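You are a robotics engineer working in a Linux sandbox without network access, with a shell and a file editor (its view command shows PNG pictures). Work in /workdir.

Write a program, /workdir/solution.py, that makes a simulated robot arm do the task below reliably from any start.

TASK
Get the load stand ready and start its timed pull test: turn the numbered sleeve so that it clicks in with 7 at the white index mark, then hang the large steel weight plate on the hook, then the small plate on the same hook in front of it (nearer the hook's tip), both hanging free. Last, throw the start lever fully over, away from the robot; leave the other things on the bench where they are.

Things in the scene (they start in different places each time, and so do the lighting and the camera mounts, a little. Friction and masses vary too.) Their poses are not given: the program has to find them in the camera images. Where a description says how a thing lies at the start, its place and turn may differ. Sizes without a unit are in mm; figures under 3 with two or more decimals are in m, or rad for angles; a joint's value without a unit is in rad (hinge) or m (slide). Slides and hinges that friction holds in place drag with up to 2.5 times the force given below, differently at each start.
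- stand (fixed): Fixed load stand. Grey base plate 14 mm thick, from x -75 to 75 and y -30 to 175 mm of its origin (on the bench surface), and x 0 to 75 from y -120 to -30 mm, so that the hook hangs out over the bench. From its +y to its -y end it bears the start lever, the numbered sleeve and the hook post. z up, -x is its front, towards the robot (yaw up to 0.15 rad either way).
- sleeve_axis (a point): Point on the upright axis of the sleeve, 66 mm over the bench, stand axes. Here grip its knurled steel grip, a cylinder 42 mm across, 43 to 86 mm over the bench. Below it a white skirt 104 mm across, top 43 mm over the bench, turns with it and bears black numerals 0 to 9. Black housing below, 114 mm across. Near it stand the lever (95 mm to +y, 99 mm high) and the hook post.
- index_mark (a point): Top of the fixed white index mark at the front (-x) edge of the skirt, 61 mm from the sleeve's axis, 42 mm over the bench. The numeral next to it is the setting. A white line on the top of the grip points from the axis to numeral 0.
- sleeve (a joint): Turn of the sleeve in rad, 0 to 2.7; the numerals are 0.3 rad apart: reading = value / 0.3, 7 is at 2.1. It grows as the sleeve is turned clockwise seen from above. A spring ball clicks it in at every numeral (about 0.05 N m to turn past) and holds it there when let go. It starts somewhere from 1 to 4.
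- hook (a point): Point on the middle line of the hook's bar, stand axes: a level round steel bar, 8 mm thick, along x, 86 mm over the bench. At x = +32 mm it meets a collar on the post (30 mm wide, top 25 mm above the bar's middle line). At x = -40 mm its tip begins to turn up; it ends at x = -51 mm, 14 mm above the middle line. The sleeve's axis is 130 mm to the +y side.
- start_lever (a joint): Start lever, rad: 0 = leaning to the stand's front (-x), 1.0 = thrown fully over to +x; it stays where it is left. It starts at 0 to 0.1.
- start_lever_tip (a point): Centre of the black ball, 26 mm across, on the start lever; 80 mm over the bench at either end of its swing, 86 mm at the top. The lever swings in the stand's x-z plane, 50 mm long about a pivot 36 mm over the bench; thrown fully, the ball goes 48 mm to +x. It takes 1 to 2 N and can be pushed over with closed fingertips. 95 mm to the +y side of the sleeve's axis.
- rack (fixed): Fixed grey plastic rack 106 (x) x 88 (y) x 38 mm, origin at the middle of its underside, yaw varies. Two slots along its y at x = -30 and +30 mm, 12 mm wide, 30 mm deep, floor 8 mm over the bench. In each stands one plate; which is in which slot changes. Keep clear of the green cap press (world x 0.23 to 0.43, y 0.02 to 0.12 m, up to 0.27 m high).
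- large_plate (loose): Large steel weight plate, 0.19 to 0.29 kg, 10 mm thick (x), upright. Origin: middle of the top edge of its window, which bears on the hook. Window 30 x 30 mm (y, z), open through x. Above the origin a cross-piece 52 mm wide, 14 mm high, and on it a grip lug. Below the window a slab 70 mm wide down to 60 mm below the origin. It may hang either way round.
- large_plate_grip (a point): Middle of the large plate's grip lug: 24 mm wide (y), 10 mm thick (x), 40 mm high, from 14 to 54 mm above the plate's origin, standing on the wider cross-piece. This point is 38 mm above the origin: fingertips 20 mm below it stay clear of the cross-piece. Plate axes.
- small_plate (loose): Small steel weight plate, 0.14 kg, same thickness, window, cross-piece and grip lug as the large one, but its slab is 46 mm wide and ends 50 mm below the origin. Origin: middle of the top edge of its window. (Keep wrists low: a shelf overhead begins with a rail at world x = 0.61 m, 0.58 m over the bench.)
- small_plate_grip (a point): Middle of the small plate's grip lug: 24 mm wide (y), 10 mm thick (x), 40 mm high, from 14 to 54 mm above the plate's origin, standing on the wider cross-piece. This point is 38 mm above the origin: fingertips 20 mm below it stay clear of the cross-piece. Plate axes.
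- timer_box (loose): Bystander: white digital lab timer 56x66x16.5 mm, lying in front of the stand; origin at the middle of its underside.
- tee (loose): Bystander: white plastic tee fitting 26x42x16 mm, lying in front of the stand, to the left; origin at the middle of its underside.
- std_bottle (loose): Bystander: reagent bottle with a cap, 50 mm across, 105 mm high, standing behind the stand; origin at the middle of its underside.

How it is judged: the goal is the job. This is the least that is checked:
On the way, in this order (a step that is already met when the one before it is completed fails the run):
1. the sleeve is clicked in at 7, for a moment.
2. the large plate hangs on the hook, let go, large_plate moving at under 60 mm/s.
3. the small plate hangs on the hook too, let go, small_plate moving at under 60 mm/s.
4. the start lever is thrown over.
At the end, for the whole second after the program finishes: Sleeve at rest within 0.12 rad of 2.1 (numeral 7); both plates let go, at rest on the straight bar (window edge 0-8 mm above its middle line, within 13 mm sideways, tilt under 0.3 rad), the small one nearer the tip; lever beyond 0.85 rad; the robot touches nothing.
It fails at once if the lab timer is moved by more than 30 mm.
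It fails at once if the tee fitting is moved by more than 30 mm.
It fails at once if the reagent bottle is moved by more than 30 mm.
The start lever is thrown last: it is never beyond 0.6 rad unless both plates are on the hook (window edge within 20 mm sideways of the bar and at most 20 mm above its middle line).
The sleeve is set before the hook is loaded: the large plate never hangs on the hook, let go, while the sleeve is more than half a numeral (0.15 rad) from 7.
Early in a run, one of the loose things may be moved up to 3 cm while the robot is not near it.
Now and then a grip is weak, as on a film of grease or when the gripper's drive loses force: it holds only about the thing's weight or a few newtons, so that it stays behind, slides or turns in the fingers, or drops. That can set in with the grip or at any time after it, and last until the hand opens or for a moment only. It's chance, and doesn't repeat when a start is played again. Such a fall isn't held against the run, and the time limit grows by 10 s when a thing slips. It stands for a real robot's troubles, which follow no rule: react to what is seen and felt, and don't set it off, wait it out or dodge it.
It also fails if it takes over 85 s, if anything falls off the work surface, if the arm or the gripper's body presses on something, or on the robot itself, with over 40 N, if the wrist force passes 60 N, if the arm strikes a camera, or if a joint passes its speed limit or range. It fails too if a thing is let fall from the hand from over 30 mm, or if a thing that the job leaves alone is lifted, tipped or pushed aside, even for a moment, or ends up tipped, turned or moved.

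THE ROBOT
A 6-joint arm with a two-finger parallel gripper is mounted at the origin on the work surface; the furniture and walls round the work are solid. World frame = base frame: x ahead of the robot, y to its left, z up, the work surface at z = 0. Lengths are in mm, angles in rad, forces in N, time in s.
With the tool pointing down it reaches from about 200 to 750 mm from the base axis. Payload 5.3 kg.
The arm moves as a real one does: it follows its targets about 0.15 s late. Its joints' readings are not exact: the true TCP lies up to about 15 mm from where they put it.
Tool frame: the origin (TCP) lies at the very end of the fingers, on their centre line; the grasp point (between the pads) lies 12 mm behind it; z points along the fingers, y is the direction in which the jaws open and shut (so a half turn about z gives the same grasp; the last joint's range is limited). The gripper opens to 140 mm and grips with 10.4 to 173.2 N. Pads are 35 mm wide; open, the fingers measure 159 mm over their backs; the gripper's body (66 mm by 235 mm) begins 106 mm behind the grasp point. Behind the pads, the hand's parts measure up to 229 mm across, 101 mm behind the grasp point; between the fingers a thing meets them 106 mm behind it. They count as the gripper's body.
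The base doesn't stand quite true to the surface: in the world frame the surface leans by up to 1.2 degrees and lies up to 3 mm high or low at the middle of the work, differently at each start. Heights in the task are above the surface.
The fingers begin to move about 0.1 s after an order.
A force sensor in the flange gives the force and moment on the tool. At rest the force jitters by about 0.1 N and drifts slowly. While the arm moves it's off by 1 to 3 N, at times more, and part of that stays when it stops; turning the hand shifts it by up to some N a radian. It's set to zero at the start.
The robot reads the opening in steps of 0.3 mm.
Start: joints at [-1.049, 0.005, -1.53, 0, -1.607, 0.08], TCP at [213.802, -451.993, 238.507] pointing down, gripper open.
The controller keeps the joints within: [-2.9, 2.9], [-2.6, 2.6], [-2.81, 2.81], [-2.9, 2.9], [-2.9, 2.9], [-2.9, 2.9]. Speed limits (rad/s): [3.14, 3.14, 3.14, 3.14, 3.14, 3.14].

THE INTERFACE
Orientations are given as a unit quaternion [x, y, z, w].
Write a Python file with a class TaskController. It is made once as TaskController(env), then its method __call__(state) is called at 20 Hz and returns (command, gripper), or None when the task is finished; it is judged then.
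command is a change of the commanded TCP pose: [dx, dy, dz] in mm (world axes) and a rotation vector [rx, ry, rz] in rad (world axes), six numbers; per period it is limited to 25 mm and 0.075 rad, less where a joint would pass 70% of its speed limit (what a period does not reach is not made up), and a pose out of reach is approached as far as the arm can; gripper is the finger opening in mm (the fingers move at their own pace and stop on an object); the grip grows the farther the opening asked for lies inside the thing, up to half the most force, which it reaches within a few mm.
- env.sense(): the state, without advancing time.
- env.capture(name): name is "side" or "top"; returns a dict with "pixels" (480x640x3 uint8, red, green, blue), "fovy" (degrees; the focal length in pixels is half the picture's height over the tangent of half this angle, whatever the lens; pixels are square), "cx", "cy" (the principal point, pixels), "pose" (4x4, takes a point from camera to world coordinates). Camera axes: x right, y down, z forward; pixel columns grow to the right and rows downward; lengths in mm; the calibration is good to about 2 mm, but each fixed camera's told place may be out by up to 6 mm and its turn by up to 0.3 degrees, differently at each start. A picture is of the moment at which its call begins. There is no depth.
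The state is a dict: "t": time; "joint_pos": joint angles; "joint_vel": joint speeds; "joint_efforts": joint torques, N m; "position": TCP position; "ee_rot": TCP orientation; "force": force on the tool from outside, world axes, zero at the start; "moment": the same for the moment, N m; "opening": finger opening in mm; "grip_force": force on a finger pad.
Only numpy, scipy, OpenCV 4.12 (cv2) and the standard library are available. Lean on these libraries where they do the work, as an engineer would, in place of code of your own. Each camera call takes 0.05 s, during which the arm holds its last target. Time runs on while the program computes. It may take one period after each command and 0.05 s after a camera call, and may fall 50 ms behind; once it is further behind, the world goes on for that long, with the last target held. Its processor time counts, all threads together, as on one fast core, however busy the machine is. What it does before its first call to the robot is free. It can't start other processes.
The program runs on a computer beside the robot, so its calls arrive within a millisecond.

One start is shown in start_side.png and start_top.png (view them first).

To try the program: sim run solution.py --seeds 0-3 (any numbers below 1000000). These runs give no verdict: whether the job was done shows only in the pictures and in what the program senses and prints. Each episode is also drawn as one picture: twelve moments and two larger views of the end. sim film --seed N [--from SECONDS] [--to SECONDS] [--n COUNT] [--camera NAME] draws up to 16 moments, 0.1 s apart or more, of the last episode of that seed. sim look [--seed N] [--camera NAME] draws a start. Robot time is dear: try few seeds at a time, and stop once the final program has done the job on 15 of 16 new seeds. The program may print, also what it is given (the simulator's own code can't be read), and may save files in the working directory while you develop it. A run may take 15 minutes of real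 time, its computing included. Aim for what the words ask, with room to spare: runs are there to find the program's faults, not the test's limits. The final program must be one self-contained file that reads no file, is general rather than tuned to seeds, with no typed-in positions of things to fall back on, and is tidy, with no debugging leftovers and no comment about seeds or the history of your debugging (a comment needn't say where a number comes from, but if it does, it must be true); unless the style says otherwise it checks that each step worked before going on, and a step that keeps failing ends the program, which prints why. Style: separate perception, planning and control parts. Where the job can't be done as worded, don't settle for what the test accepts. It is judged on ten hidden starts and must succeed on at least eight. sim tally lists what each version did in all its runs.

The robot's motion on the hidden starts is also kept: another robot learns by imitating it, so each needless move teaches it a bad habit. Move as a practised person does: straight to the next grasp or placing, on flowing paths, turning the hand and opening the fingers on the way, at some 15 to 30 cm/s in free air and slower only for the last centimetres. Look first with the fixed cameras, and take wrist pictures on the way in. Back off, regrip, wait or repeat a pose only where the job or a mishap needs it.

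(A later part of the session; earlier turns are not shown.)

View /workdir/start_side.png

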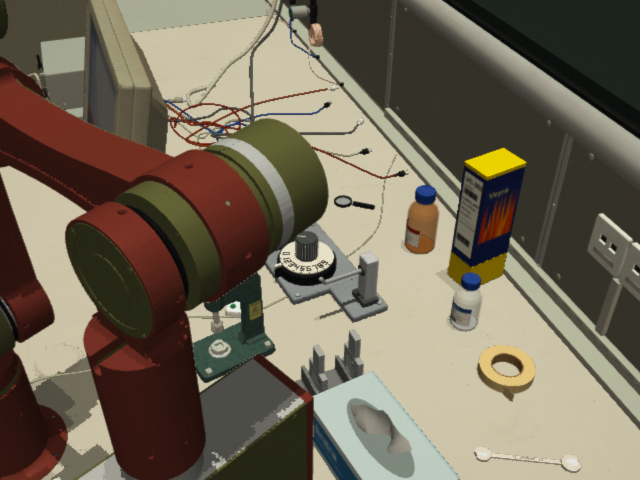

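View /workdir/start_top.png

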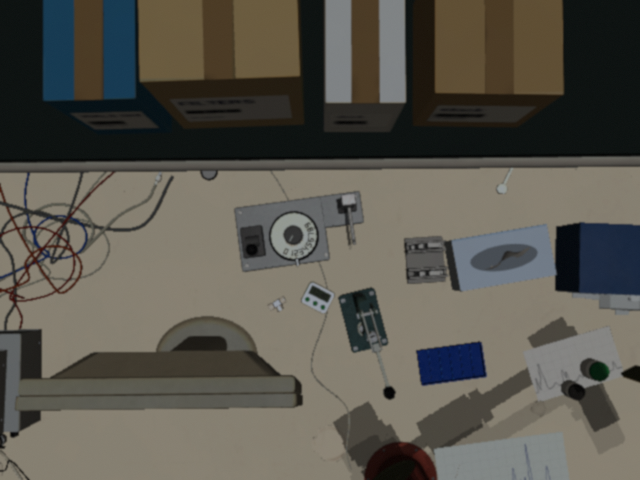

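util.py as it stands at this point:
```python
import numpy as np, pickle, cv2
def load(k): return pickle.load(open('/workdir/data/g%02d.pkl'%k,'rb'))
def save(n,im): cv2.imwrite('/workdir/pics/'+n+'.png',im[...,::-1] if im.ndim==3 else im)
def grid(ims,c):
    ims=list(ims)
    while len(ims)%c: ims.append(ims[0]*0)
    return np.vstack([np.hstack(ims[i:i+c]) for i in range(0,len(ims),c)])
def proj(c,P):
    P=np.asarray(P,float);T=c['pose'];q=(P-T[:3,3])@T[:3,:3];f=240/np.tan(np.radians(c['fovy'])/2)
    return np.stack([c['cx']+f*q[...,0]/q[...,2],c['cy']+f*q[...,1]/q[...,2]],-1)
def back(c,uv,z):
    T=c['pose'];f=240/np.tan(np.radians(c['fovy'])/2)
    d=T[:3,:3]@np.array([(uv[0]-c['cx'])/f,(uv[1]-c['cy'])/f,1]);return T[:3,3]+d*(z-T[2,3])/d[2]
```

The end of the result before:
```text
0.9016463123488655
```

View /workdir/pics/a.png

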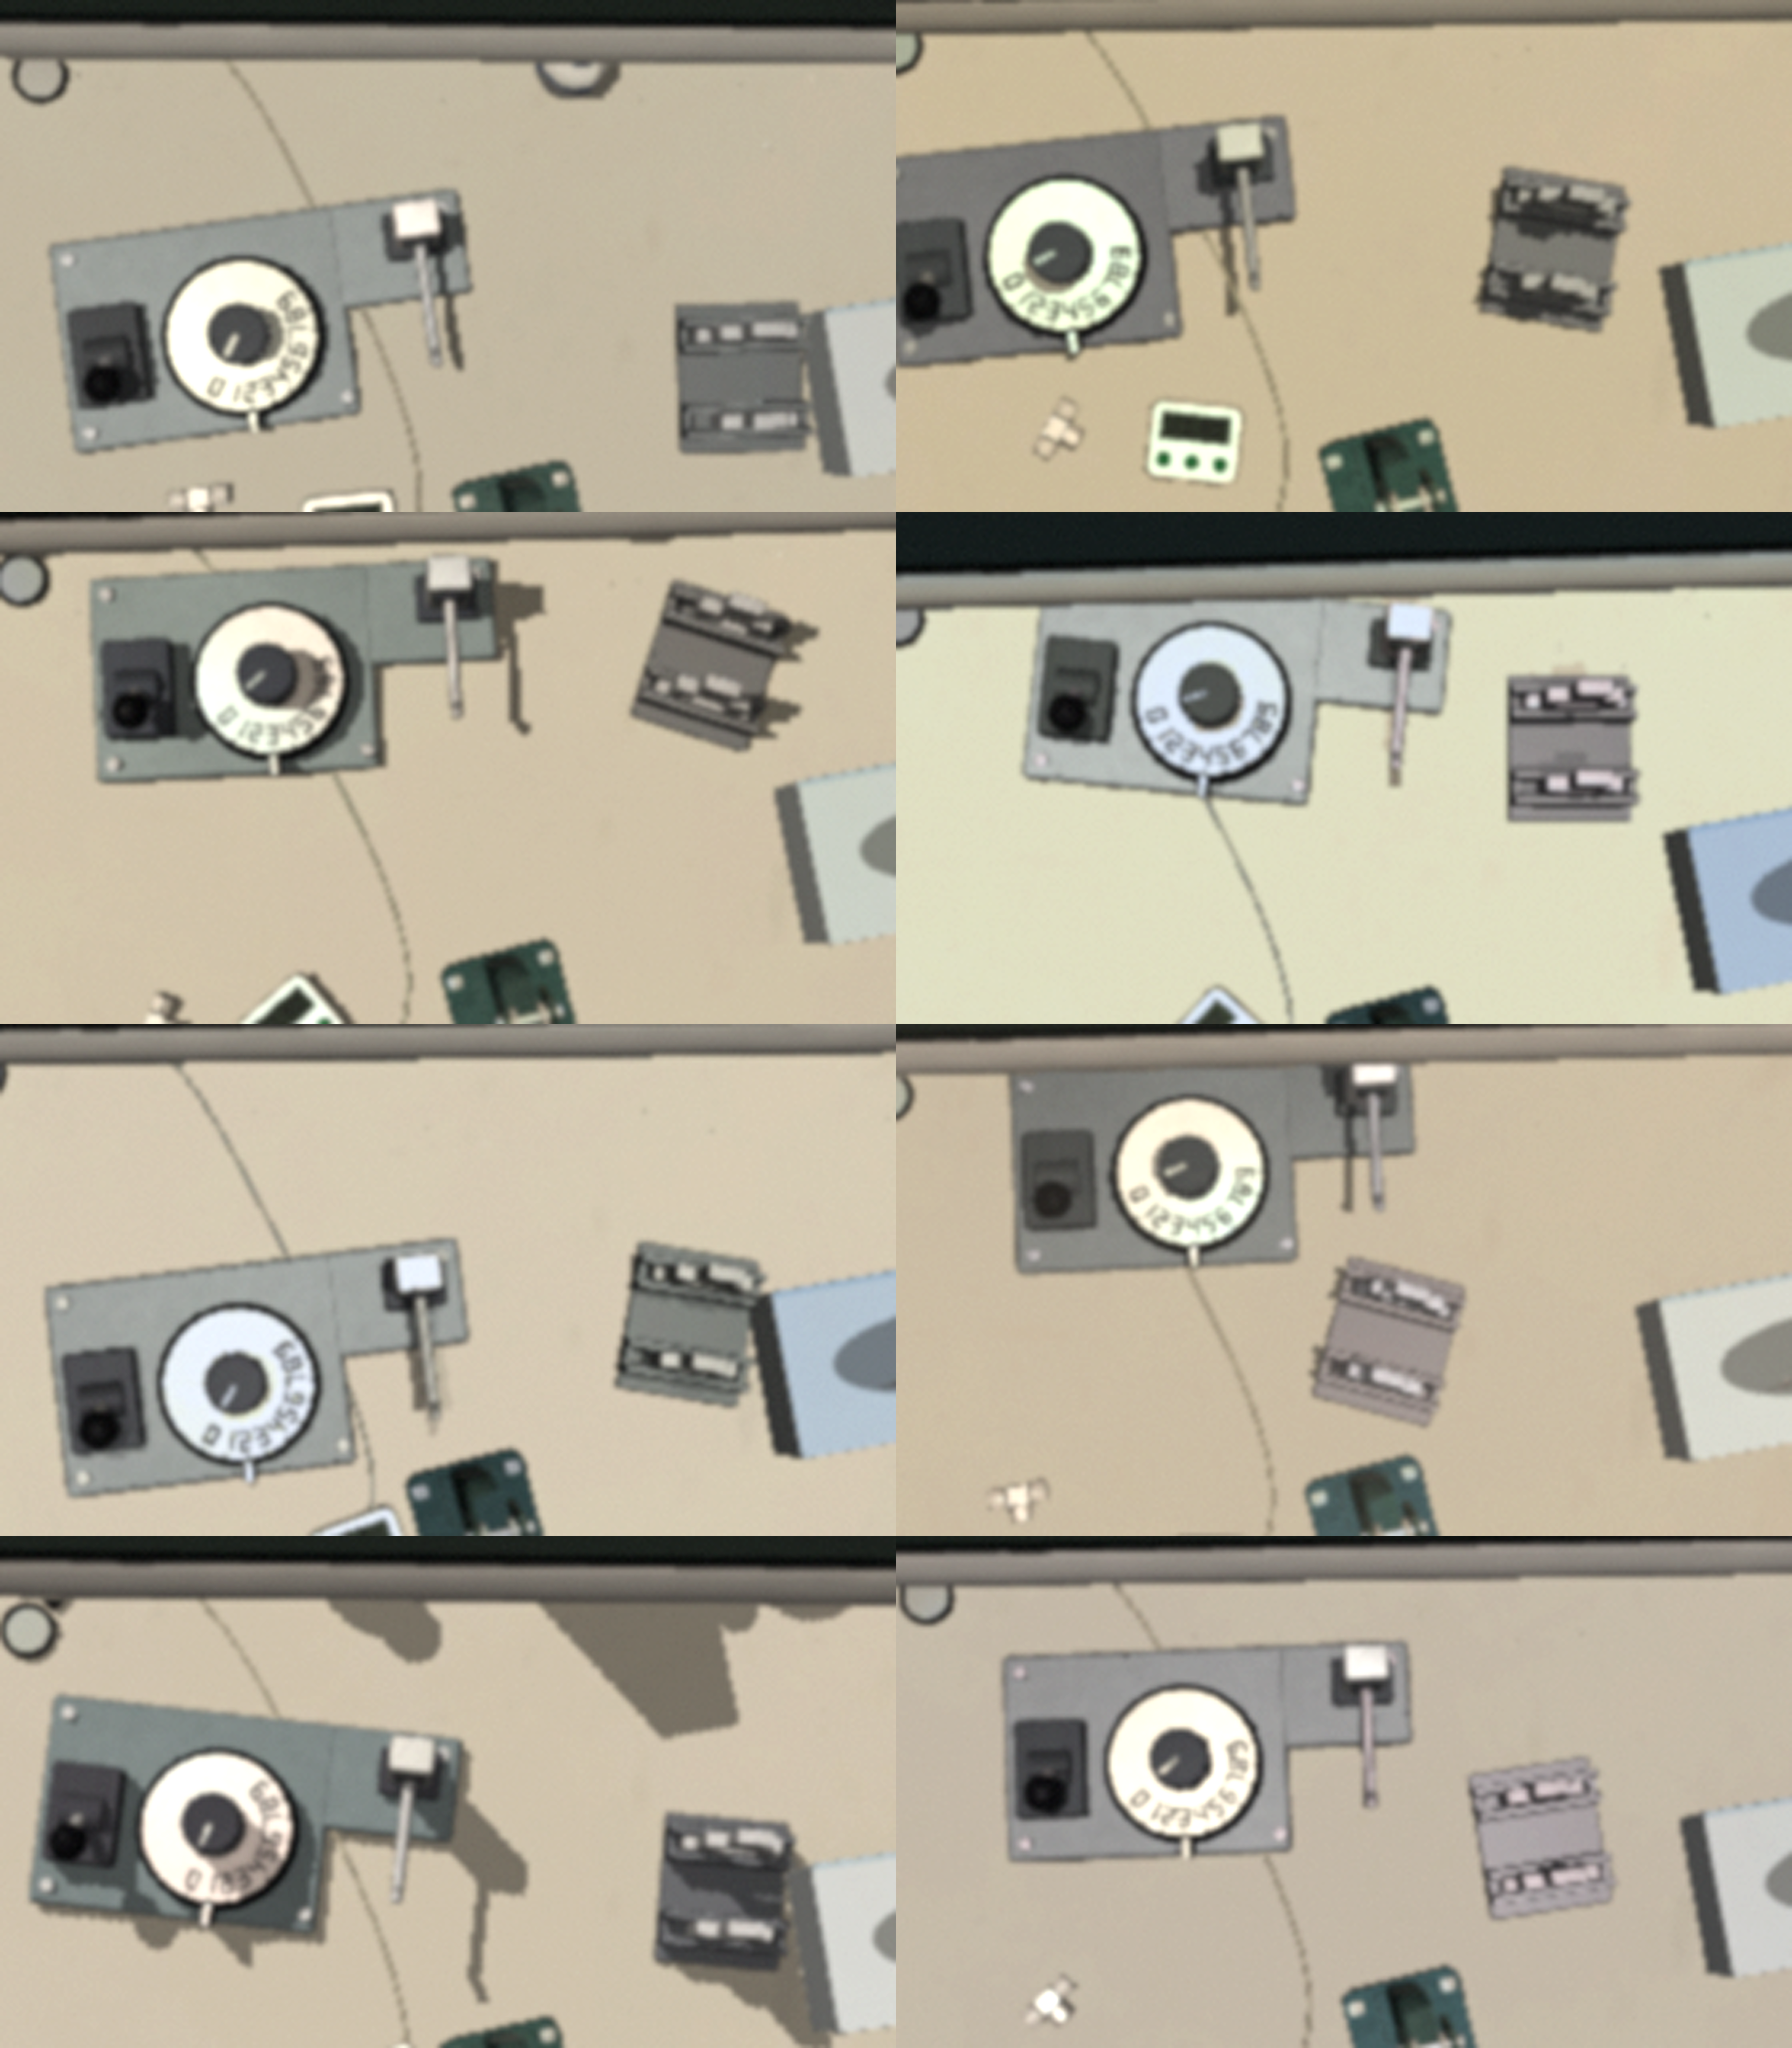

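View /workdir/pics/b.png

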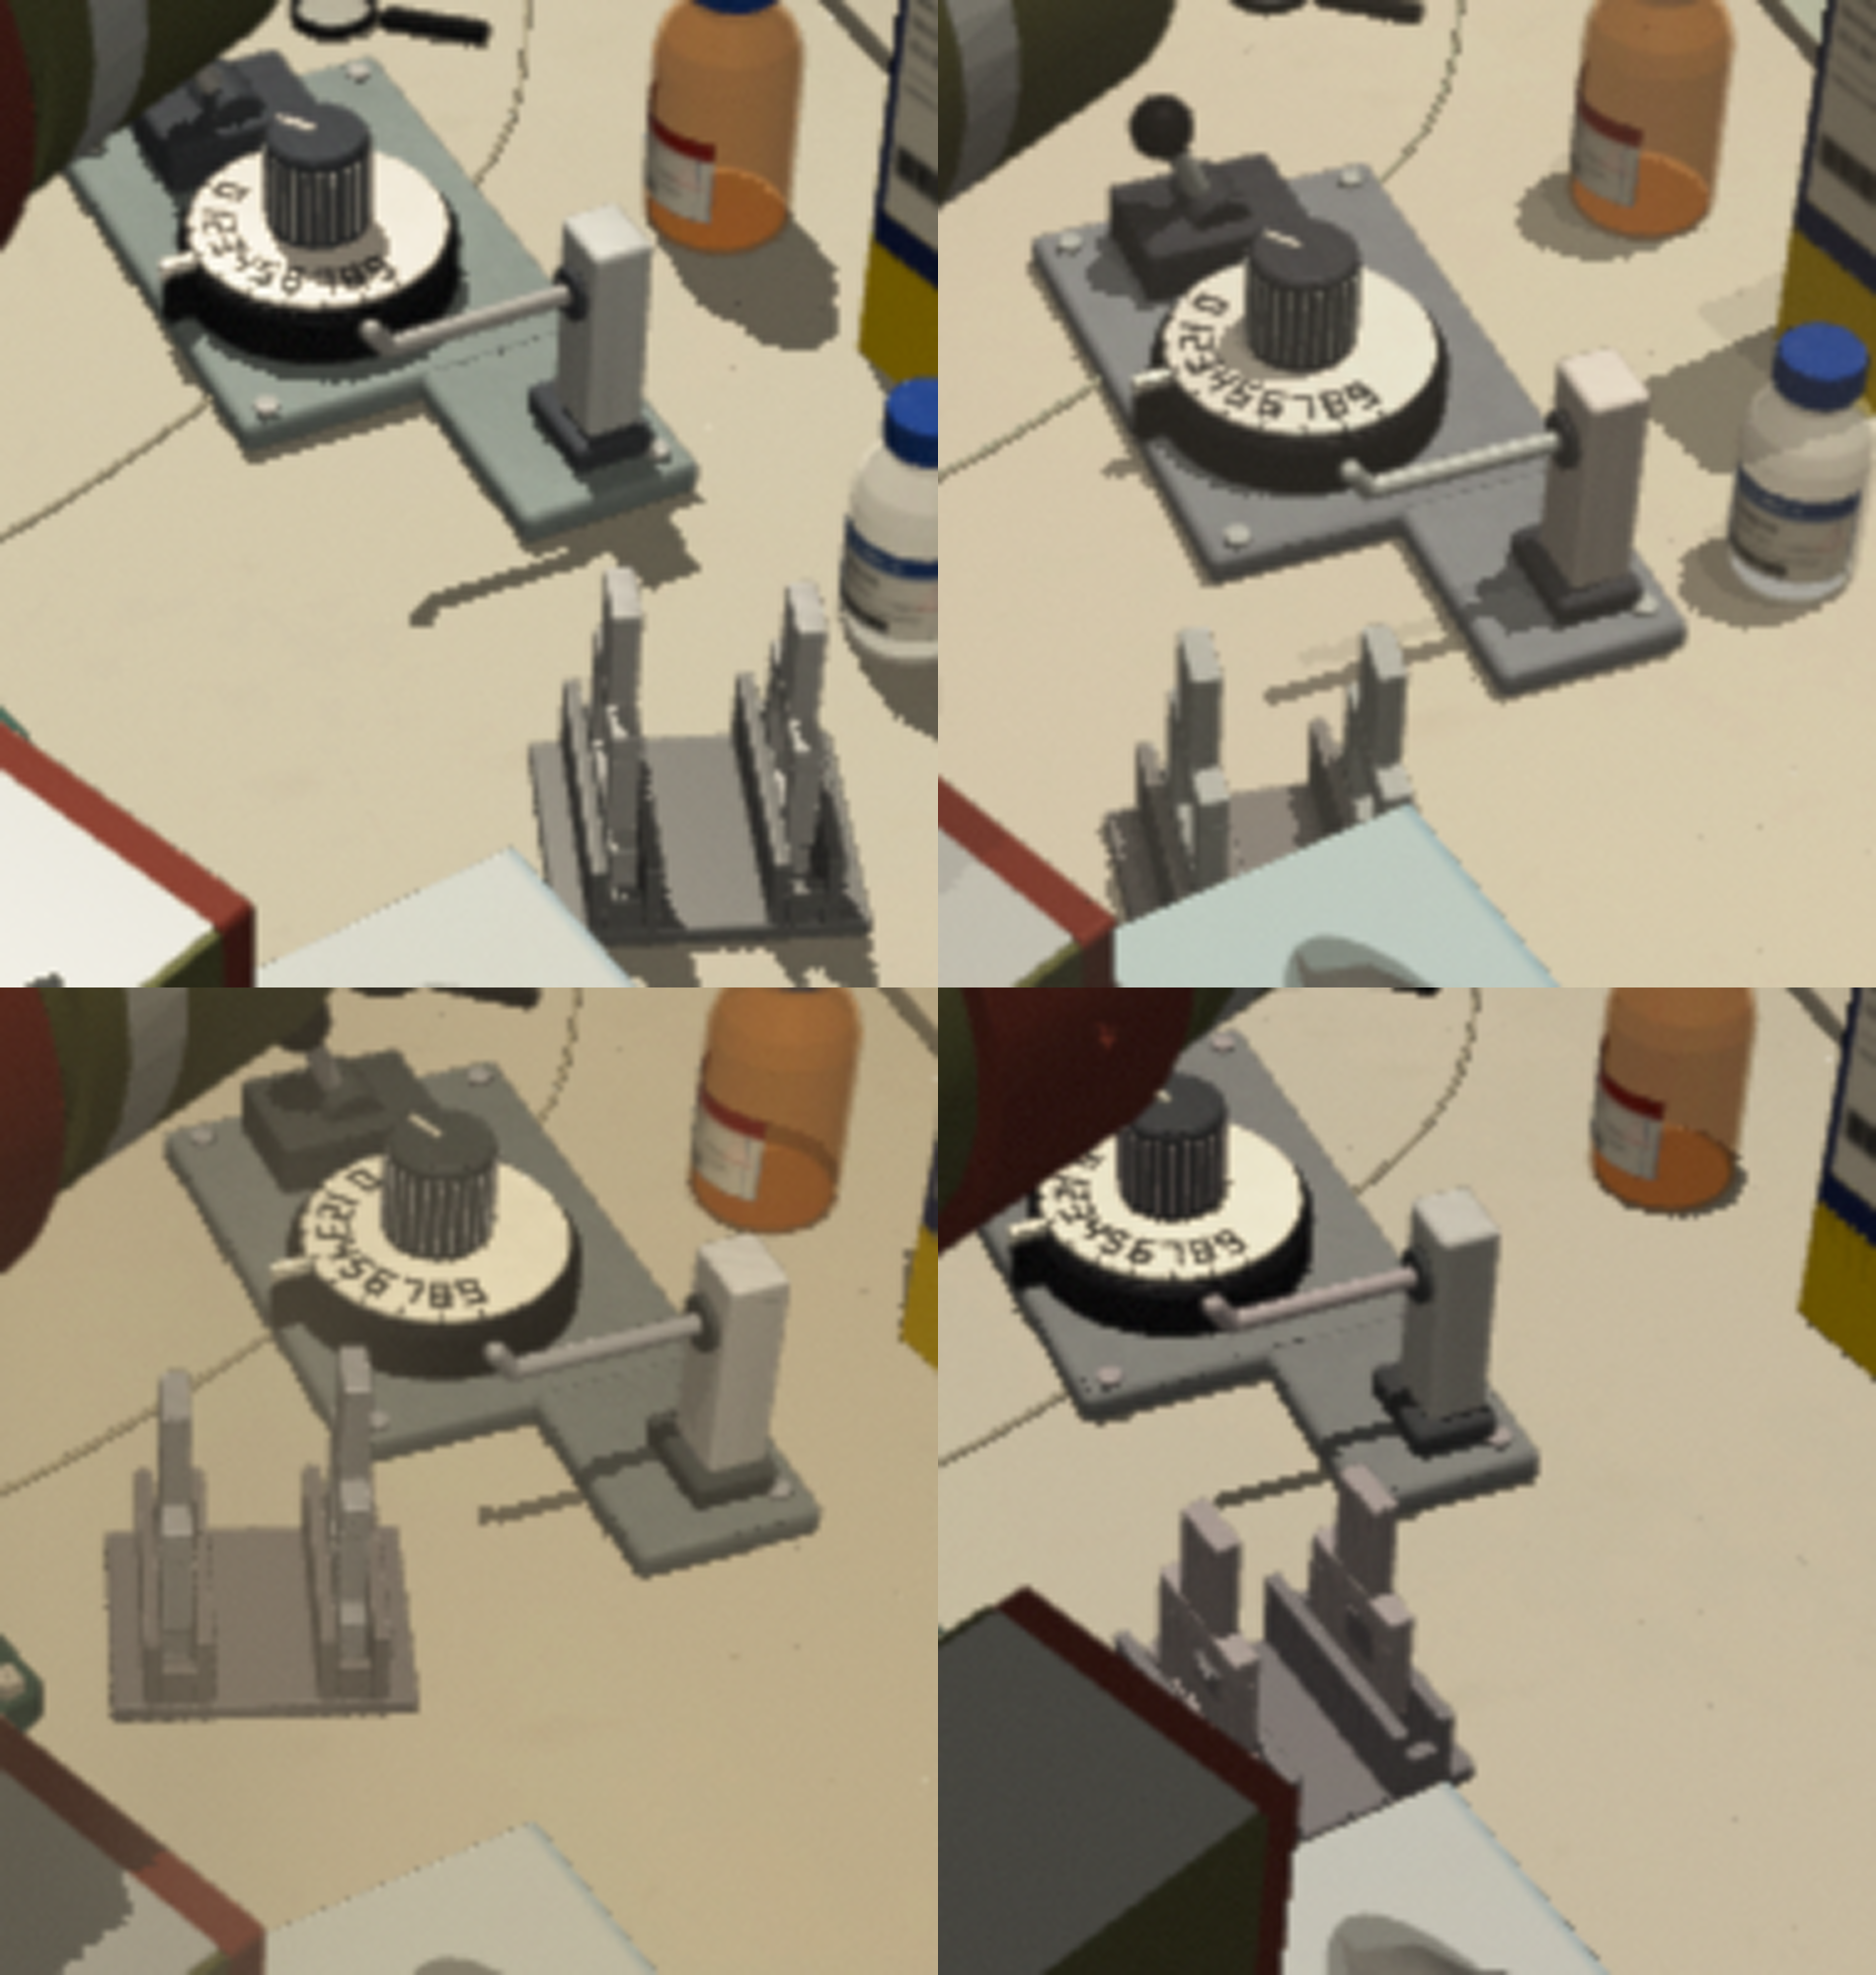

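```bash
cd /workdir; python3 -c "
from util import *
np.set_printoptions(precision=1,suppress=True)
D=[load(k) for k in range(12)]
px=[(276,256),(251,229),(284,202),(289,220),(298,208),(228,260),(300,232),(274,262),(283,233),(334,209),(291,196),(268,241)]
rk=[(432,268),(405,228),(424,197),(401,245),(411,223),(420,255),(420,259),(415,243),(408,254),(430,254),(354,249),(426,261)]
for d,p,r in zip(D,px,rk): print(back(d['top'],p,43),back(d['top'],r,15),d['top']['pose'][:3,3],d['side']['pose'][:3,3])
g=cv2.cvtColor(D[0]['top']['pixels'],cv2.COLOR_RGB2GRAY).astype(float)
xs=np.arange(5,635,30);ys=[]
for x in xs:
    c=g[140:165,x-3:x+4].mean(1);d=np.diff(c);d=np.clip(d,0,None)**2;ys.append((d*np.arange(len(d))).sum()/d.sum())
ys=np.array(ys);print(np.round(ys-np.polyval(np.polyfit(xs,ys,1),xs),2)*10)
"
cat > ex1.py <<'E'
import numpy as np, pickle
from scipy.spatial.transform import Rotation as R
def rot(yaw,tilt=0): return R.from_euler('y',-tilt)*R.from_euler('z',yaw)*R.from_quat([1,0,0,0])
class TaskController:
    def __init__(s, env):
        s.env=env; s.g=None; s.log=[]; s.ims=[]
    def snap(s,tag):
        st=s.env.sense()
        s.ims.append((tag,st,s.env.capture('top'),s.env.capture('side')))
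    def go(s,p,r,o,T):
        p0,r0=s.p,s.r; rv=(r*r0.inv()).as_rotvec(); n=int(T*20)
        for i in range(1,n+1):
            u=i/n;u=u*u*(3-2*u)
            pn=p0+(np.array(p)-p0)*u; rn=R.from_rotvec(rv*u)*r0
            c=np.r_[pn-s.p,(rn*s.r.inv()).as_rotvec()]; s.p,s.r=pn,rn
            yield c,o
        for i in range(10): yield np.zeros(6),o
    def run(s):
        yield from s.go([400,-200,270],rot(-0.3),60,2.5); s.snap('a')
        yield from s.go([490,-80,200],rot(0),60,1.2); s.snap('b')
        yield from s.go([490,120,170],rot(0),24,1.5); s.snap('c')
        yield from s.go([505,265,130],rot(0.6),70,1.5); s.snap('d')
        yield from s.go([505,265,130],rot(-0.6),70,1.5); s.snap('e')
        yield from s.go([505,265,130],rot(0,0.2),0,1.5); s.snap('f')
        yield from s.go([505,265,130],R.from_euler('x',0.15)*rot(0,0.2),140,1.0); s.snap('g')
        pickle.dump((s.log,s.ims),open('/workdir/data/ex1.pkl','wb'))
    def __call__(s, st):
        s.st=st
        if s.g is None:
            s.p=st['position'].copy(); s.r=R.from_quat(st['ee_rot']); s.g=s.run()
        c=next(s.g,None)
        s.log.append((st,s.p.copy(),s.r.as_quat(),c))
        return c
E
sim run ex1.py --seeds 0
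```

```text
[521.7 283.5  43. ] [496.3 -69.2  15. ] [ 475.5  175.7 1402.9] [ 178.8 -793.8  901.5]
[551.7 321.7  43. ] [548.5 -25.4  15. ] [ 497.9  182.1 1396.9] [ 211.6 -777.7  939.6]
[630.4 253.3  43. ] [635.3 -70.6  15. ] [ 456.1  153.3 1423.4] [ 197.9 -796.6  912.4]
[582.  242.2  43. ] [523.6 -13.4  15. ] [ 448.2  164.5 1414.9] [ 159.9 -791.5  908.5]
[635.5 211.3  43. ] [595.9 -44.5  15. ] [ 493.4  183.7 1396.2] [ 196.1 -774.2  943.9]
[505.3 379.3  43. ] [508.8 -59.8  15. ] [ 452.   154.6 1421.3] [ 207.4 -804.6  901.1]
[553.5 208.2  43. ] [499.  -70.1  15. ] [ 479.5  155.3 1426.9] [ 194.7 -792.1  938.1]
[486.1 251.3  43. ] [524.5 -67.1  15. ] [ 463.1  166.9 1392.9] [ 171.9 -817.3  885.4]
[568.5 245.8  43. ] [514.2 -39.6  15. ] [ 460.1  187.8 1414.6] [ 213.5 -774.1  930.2]
[620.  158.2  43. ] [520.8 -64.5  15. ] [ 468.1  184.3 1420.2] [ 209.7 -796.9  927.4]
[642.1 216.   43. ] [517.4  74.   15. ] [ 483.4  164.4 1428.8] [ 205.5 -770.4  908.7]
[555.  290.6  43. ] [515.8 -65.2  15. ] [ 441.5  186.6 1389.8] [ 176.6 -780.4  915. ]
[-1.3  1.1  0.1 -0.3 -1.7 -0.6  1.1  1.5  2.2 -1.8 -0.8  1.2  1.3 -0.
 -2.  -0.8  0.7  1.2 -0.  -0.  -1. ]
seed 0: ran (16.2 s)
  peaks (forces smoothed over 0.04 s; joint_speed as a share of its limit): {'wrist_N': 1.61, 'joint_speed': 0.38}
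seed 0 drawn, picture: /workdir/pics/film_13_0.png
1 run
```

```bash
cd /workdir; python3 -c "
from util import *
log,ims=pickle.load(open('data/ex1.pkl','rb'))
save('a',grid([x['pixels'] for t in ims[:6] for x in t[2:]],3+1)[:,:])
for t in ims: print(t[0],t[1]['joint_pos'].round(3),t[1]['position'].round(1),t[1]['force'].round(2),t[1]['opening'])
"
```

View /workdir/pics/a.png

View /workdir/pics/film_13_0.png

```text
a [-0.375 -0.122 -1.587  0.    -1.676 -0.074] [ 400.  -200.2  270.4] [-7.91 -2.33 -0.57] 59.888000000000005
b [-0.082 -0.004 -1.618  0.    -1.529 -0.081] [489.1 -80.3 199.6] [-10.24  -3.98   0.03] 59.888000000000005
c [ 0.319  0.021 -1.651  0.    -1.469  0.32 ] [489.9 119.8 170.3] [-10.64  -3.59  -0.16] 24.016000000000002
d [ 5.530e-01  1.990e-01 -1.538e+00 -1.000e-03 -1.403e+00 -4.700e-02] [505.4 264.2 130.6] [-11.95  -9.51  -0.19] 69.92000000000002
e [ 5.540e-01  2.000e-01 -1.537e+00 -1.000e-03 -1.403e+00  1.154e+00] [505.5 264.8 130.6] [-5.51 -0.61 -0.32] 69.92000000000002
f [ 0.643  0.02  -1.766 -0.129 -1.198  0.681] [505.1 264.8 130.5] [-8.86 -3.57 -1.56] 0.608
g [ 0.535 -0.055 -1.832  0.027 -1.116  0.541] [505.1 264.8 130.4] [-9.61 -3.6  -1.26] 140.144
```

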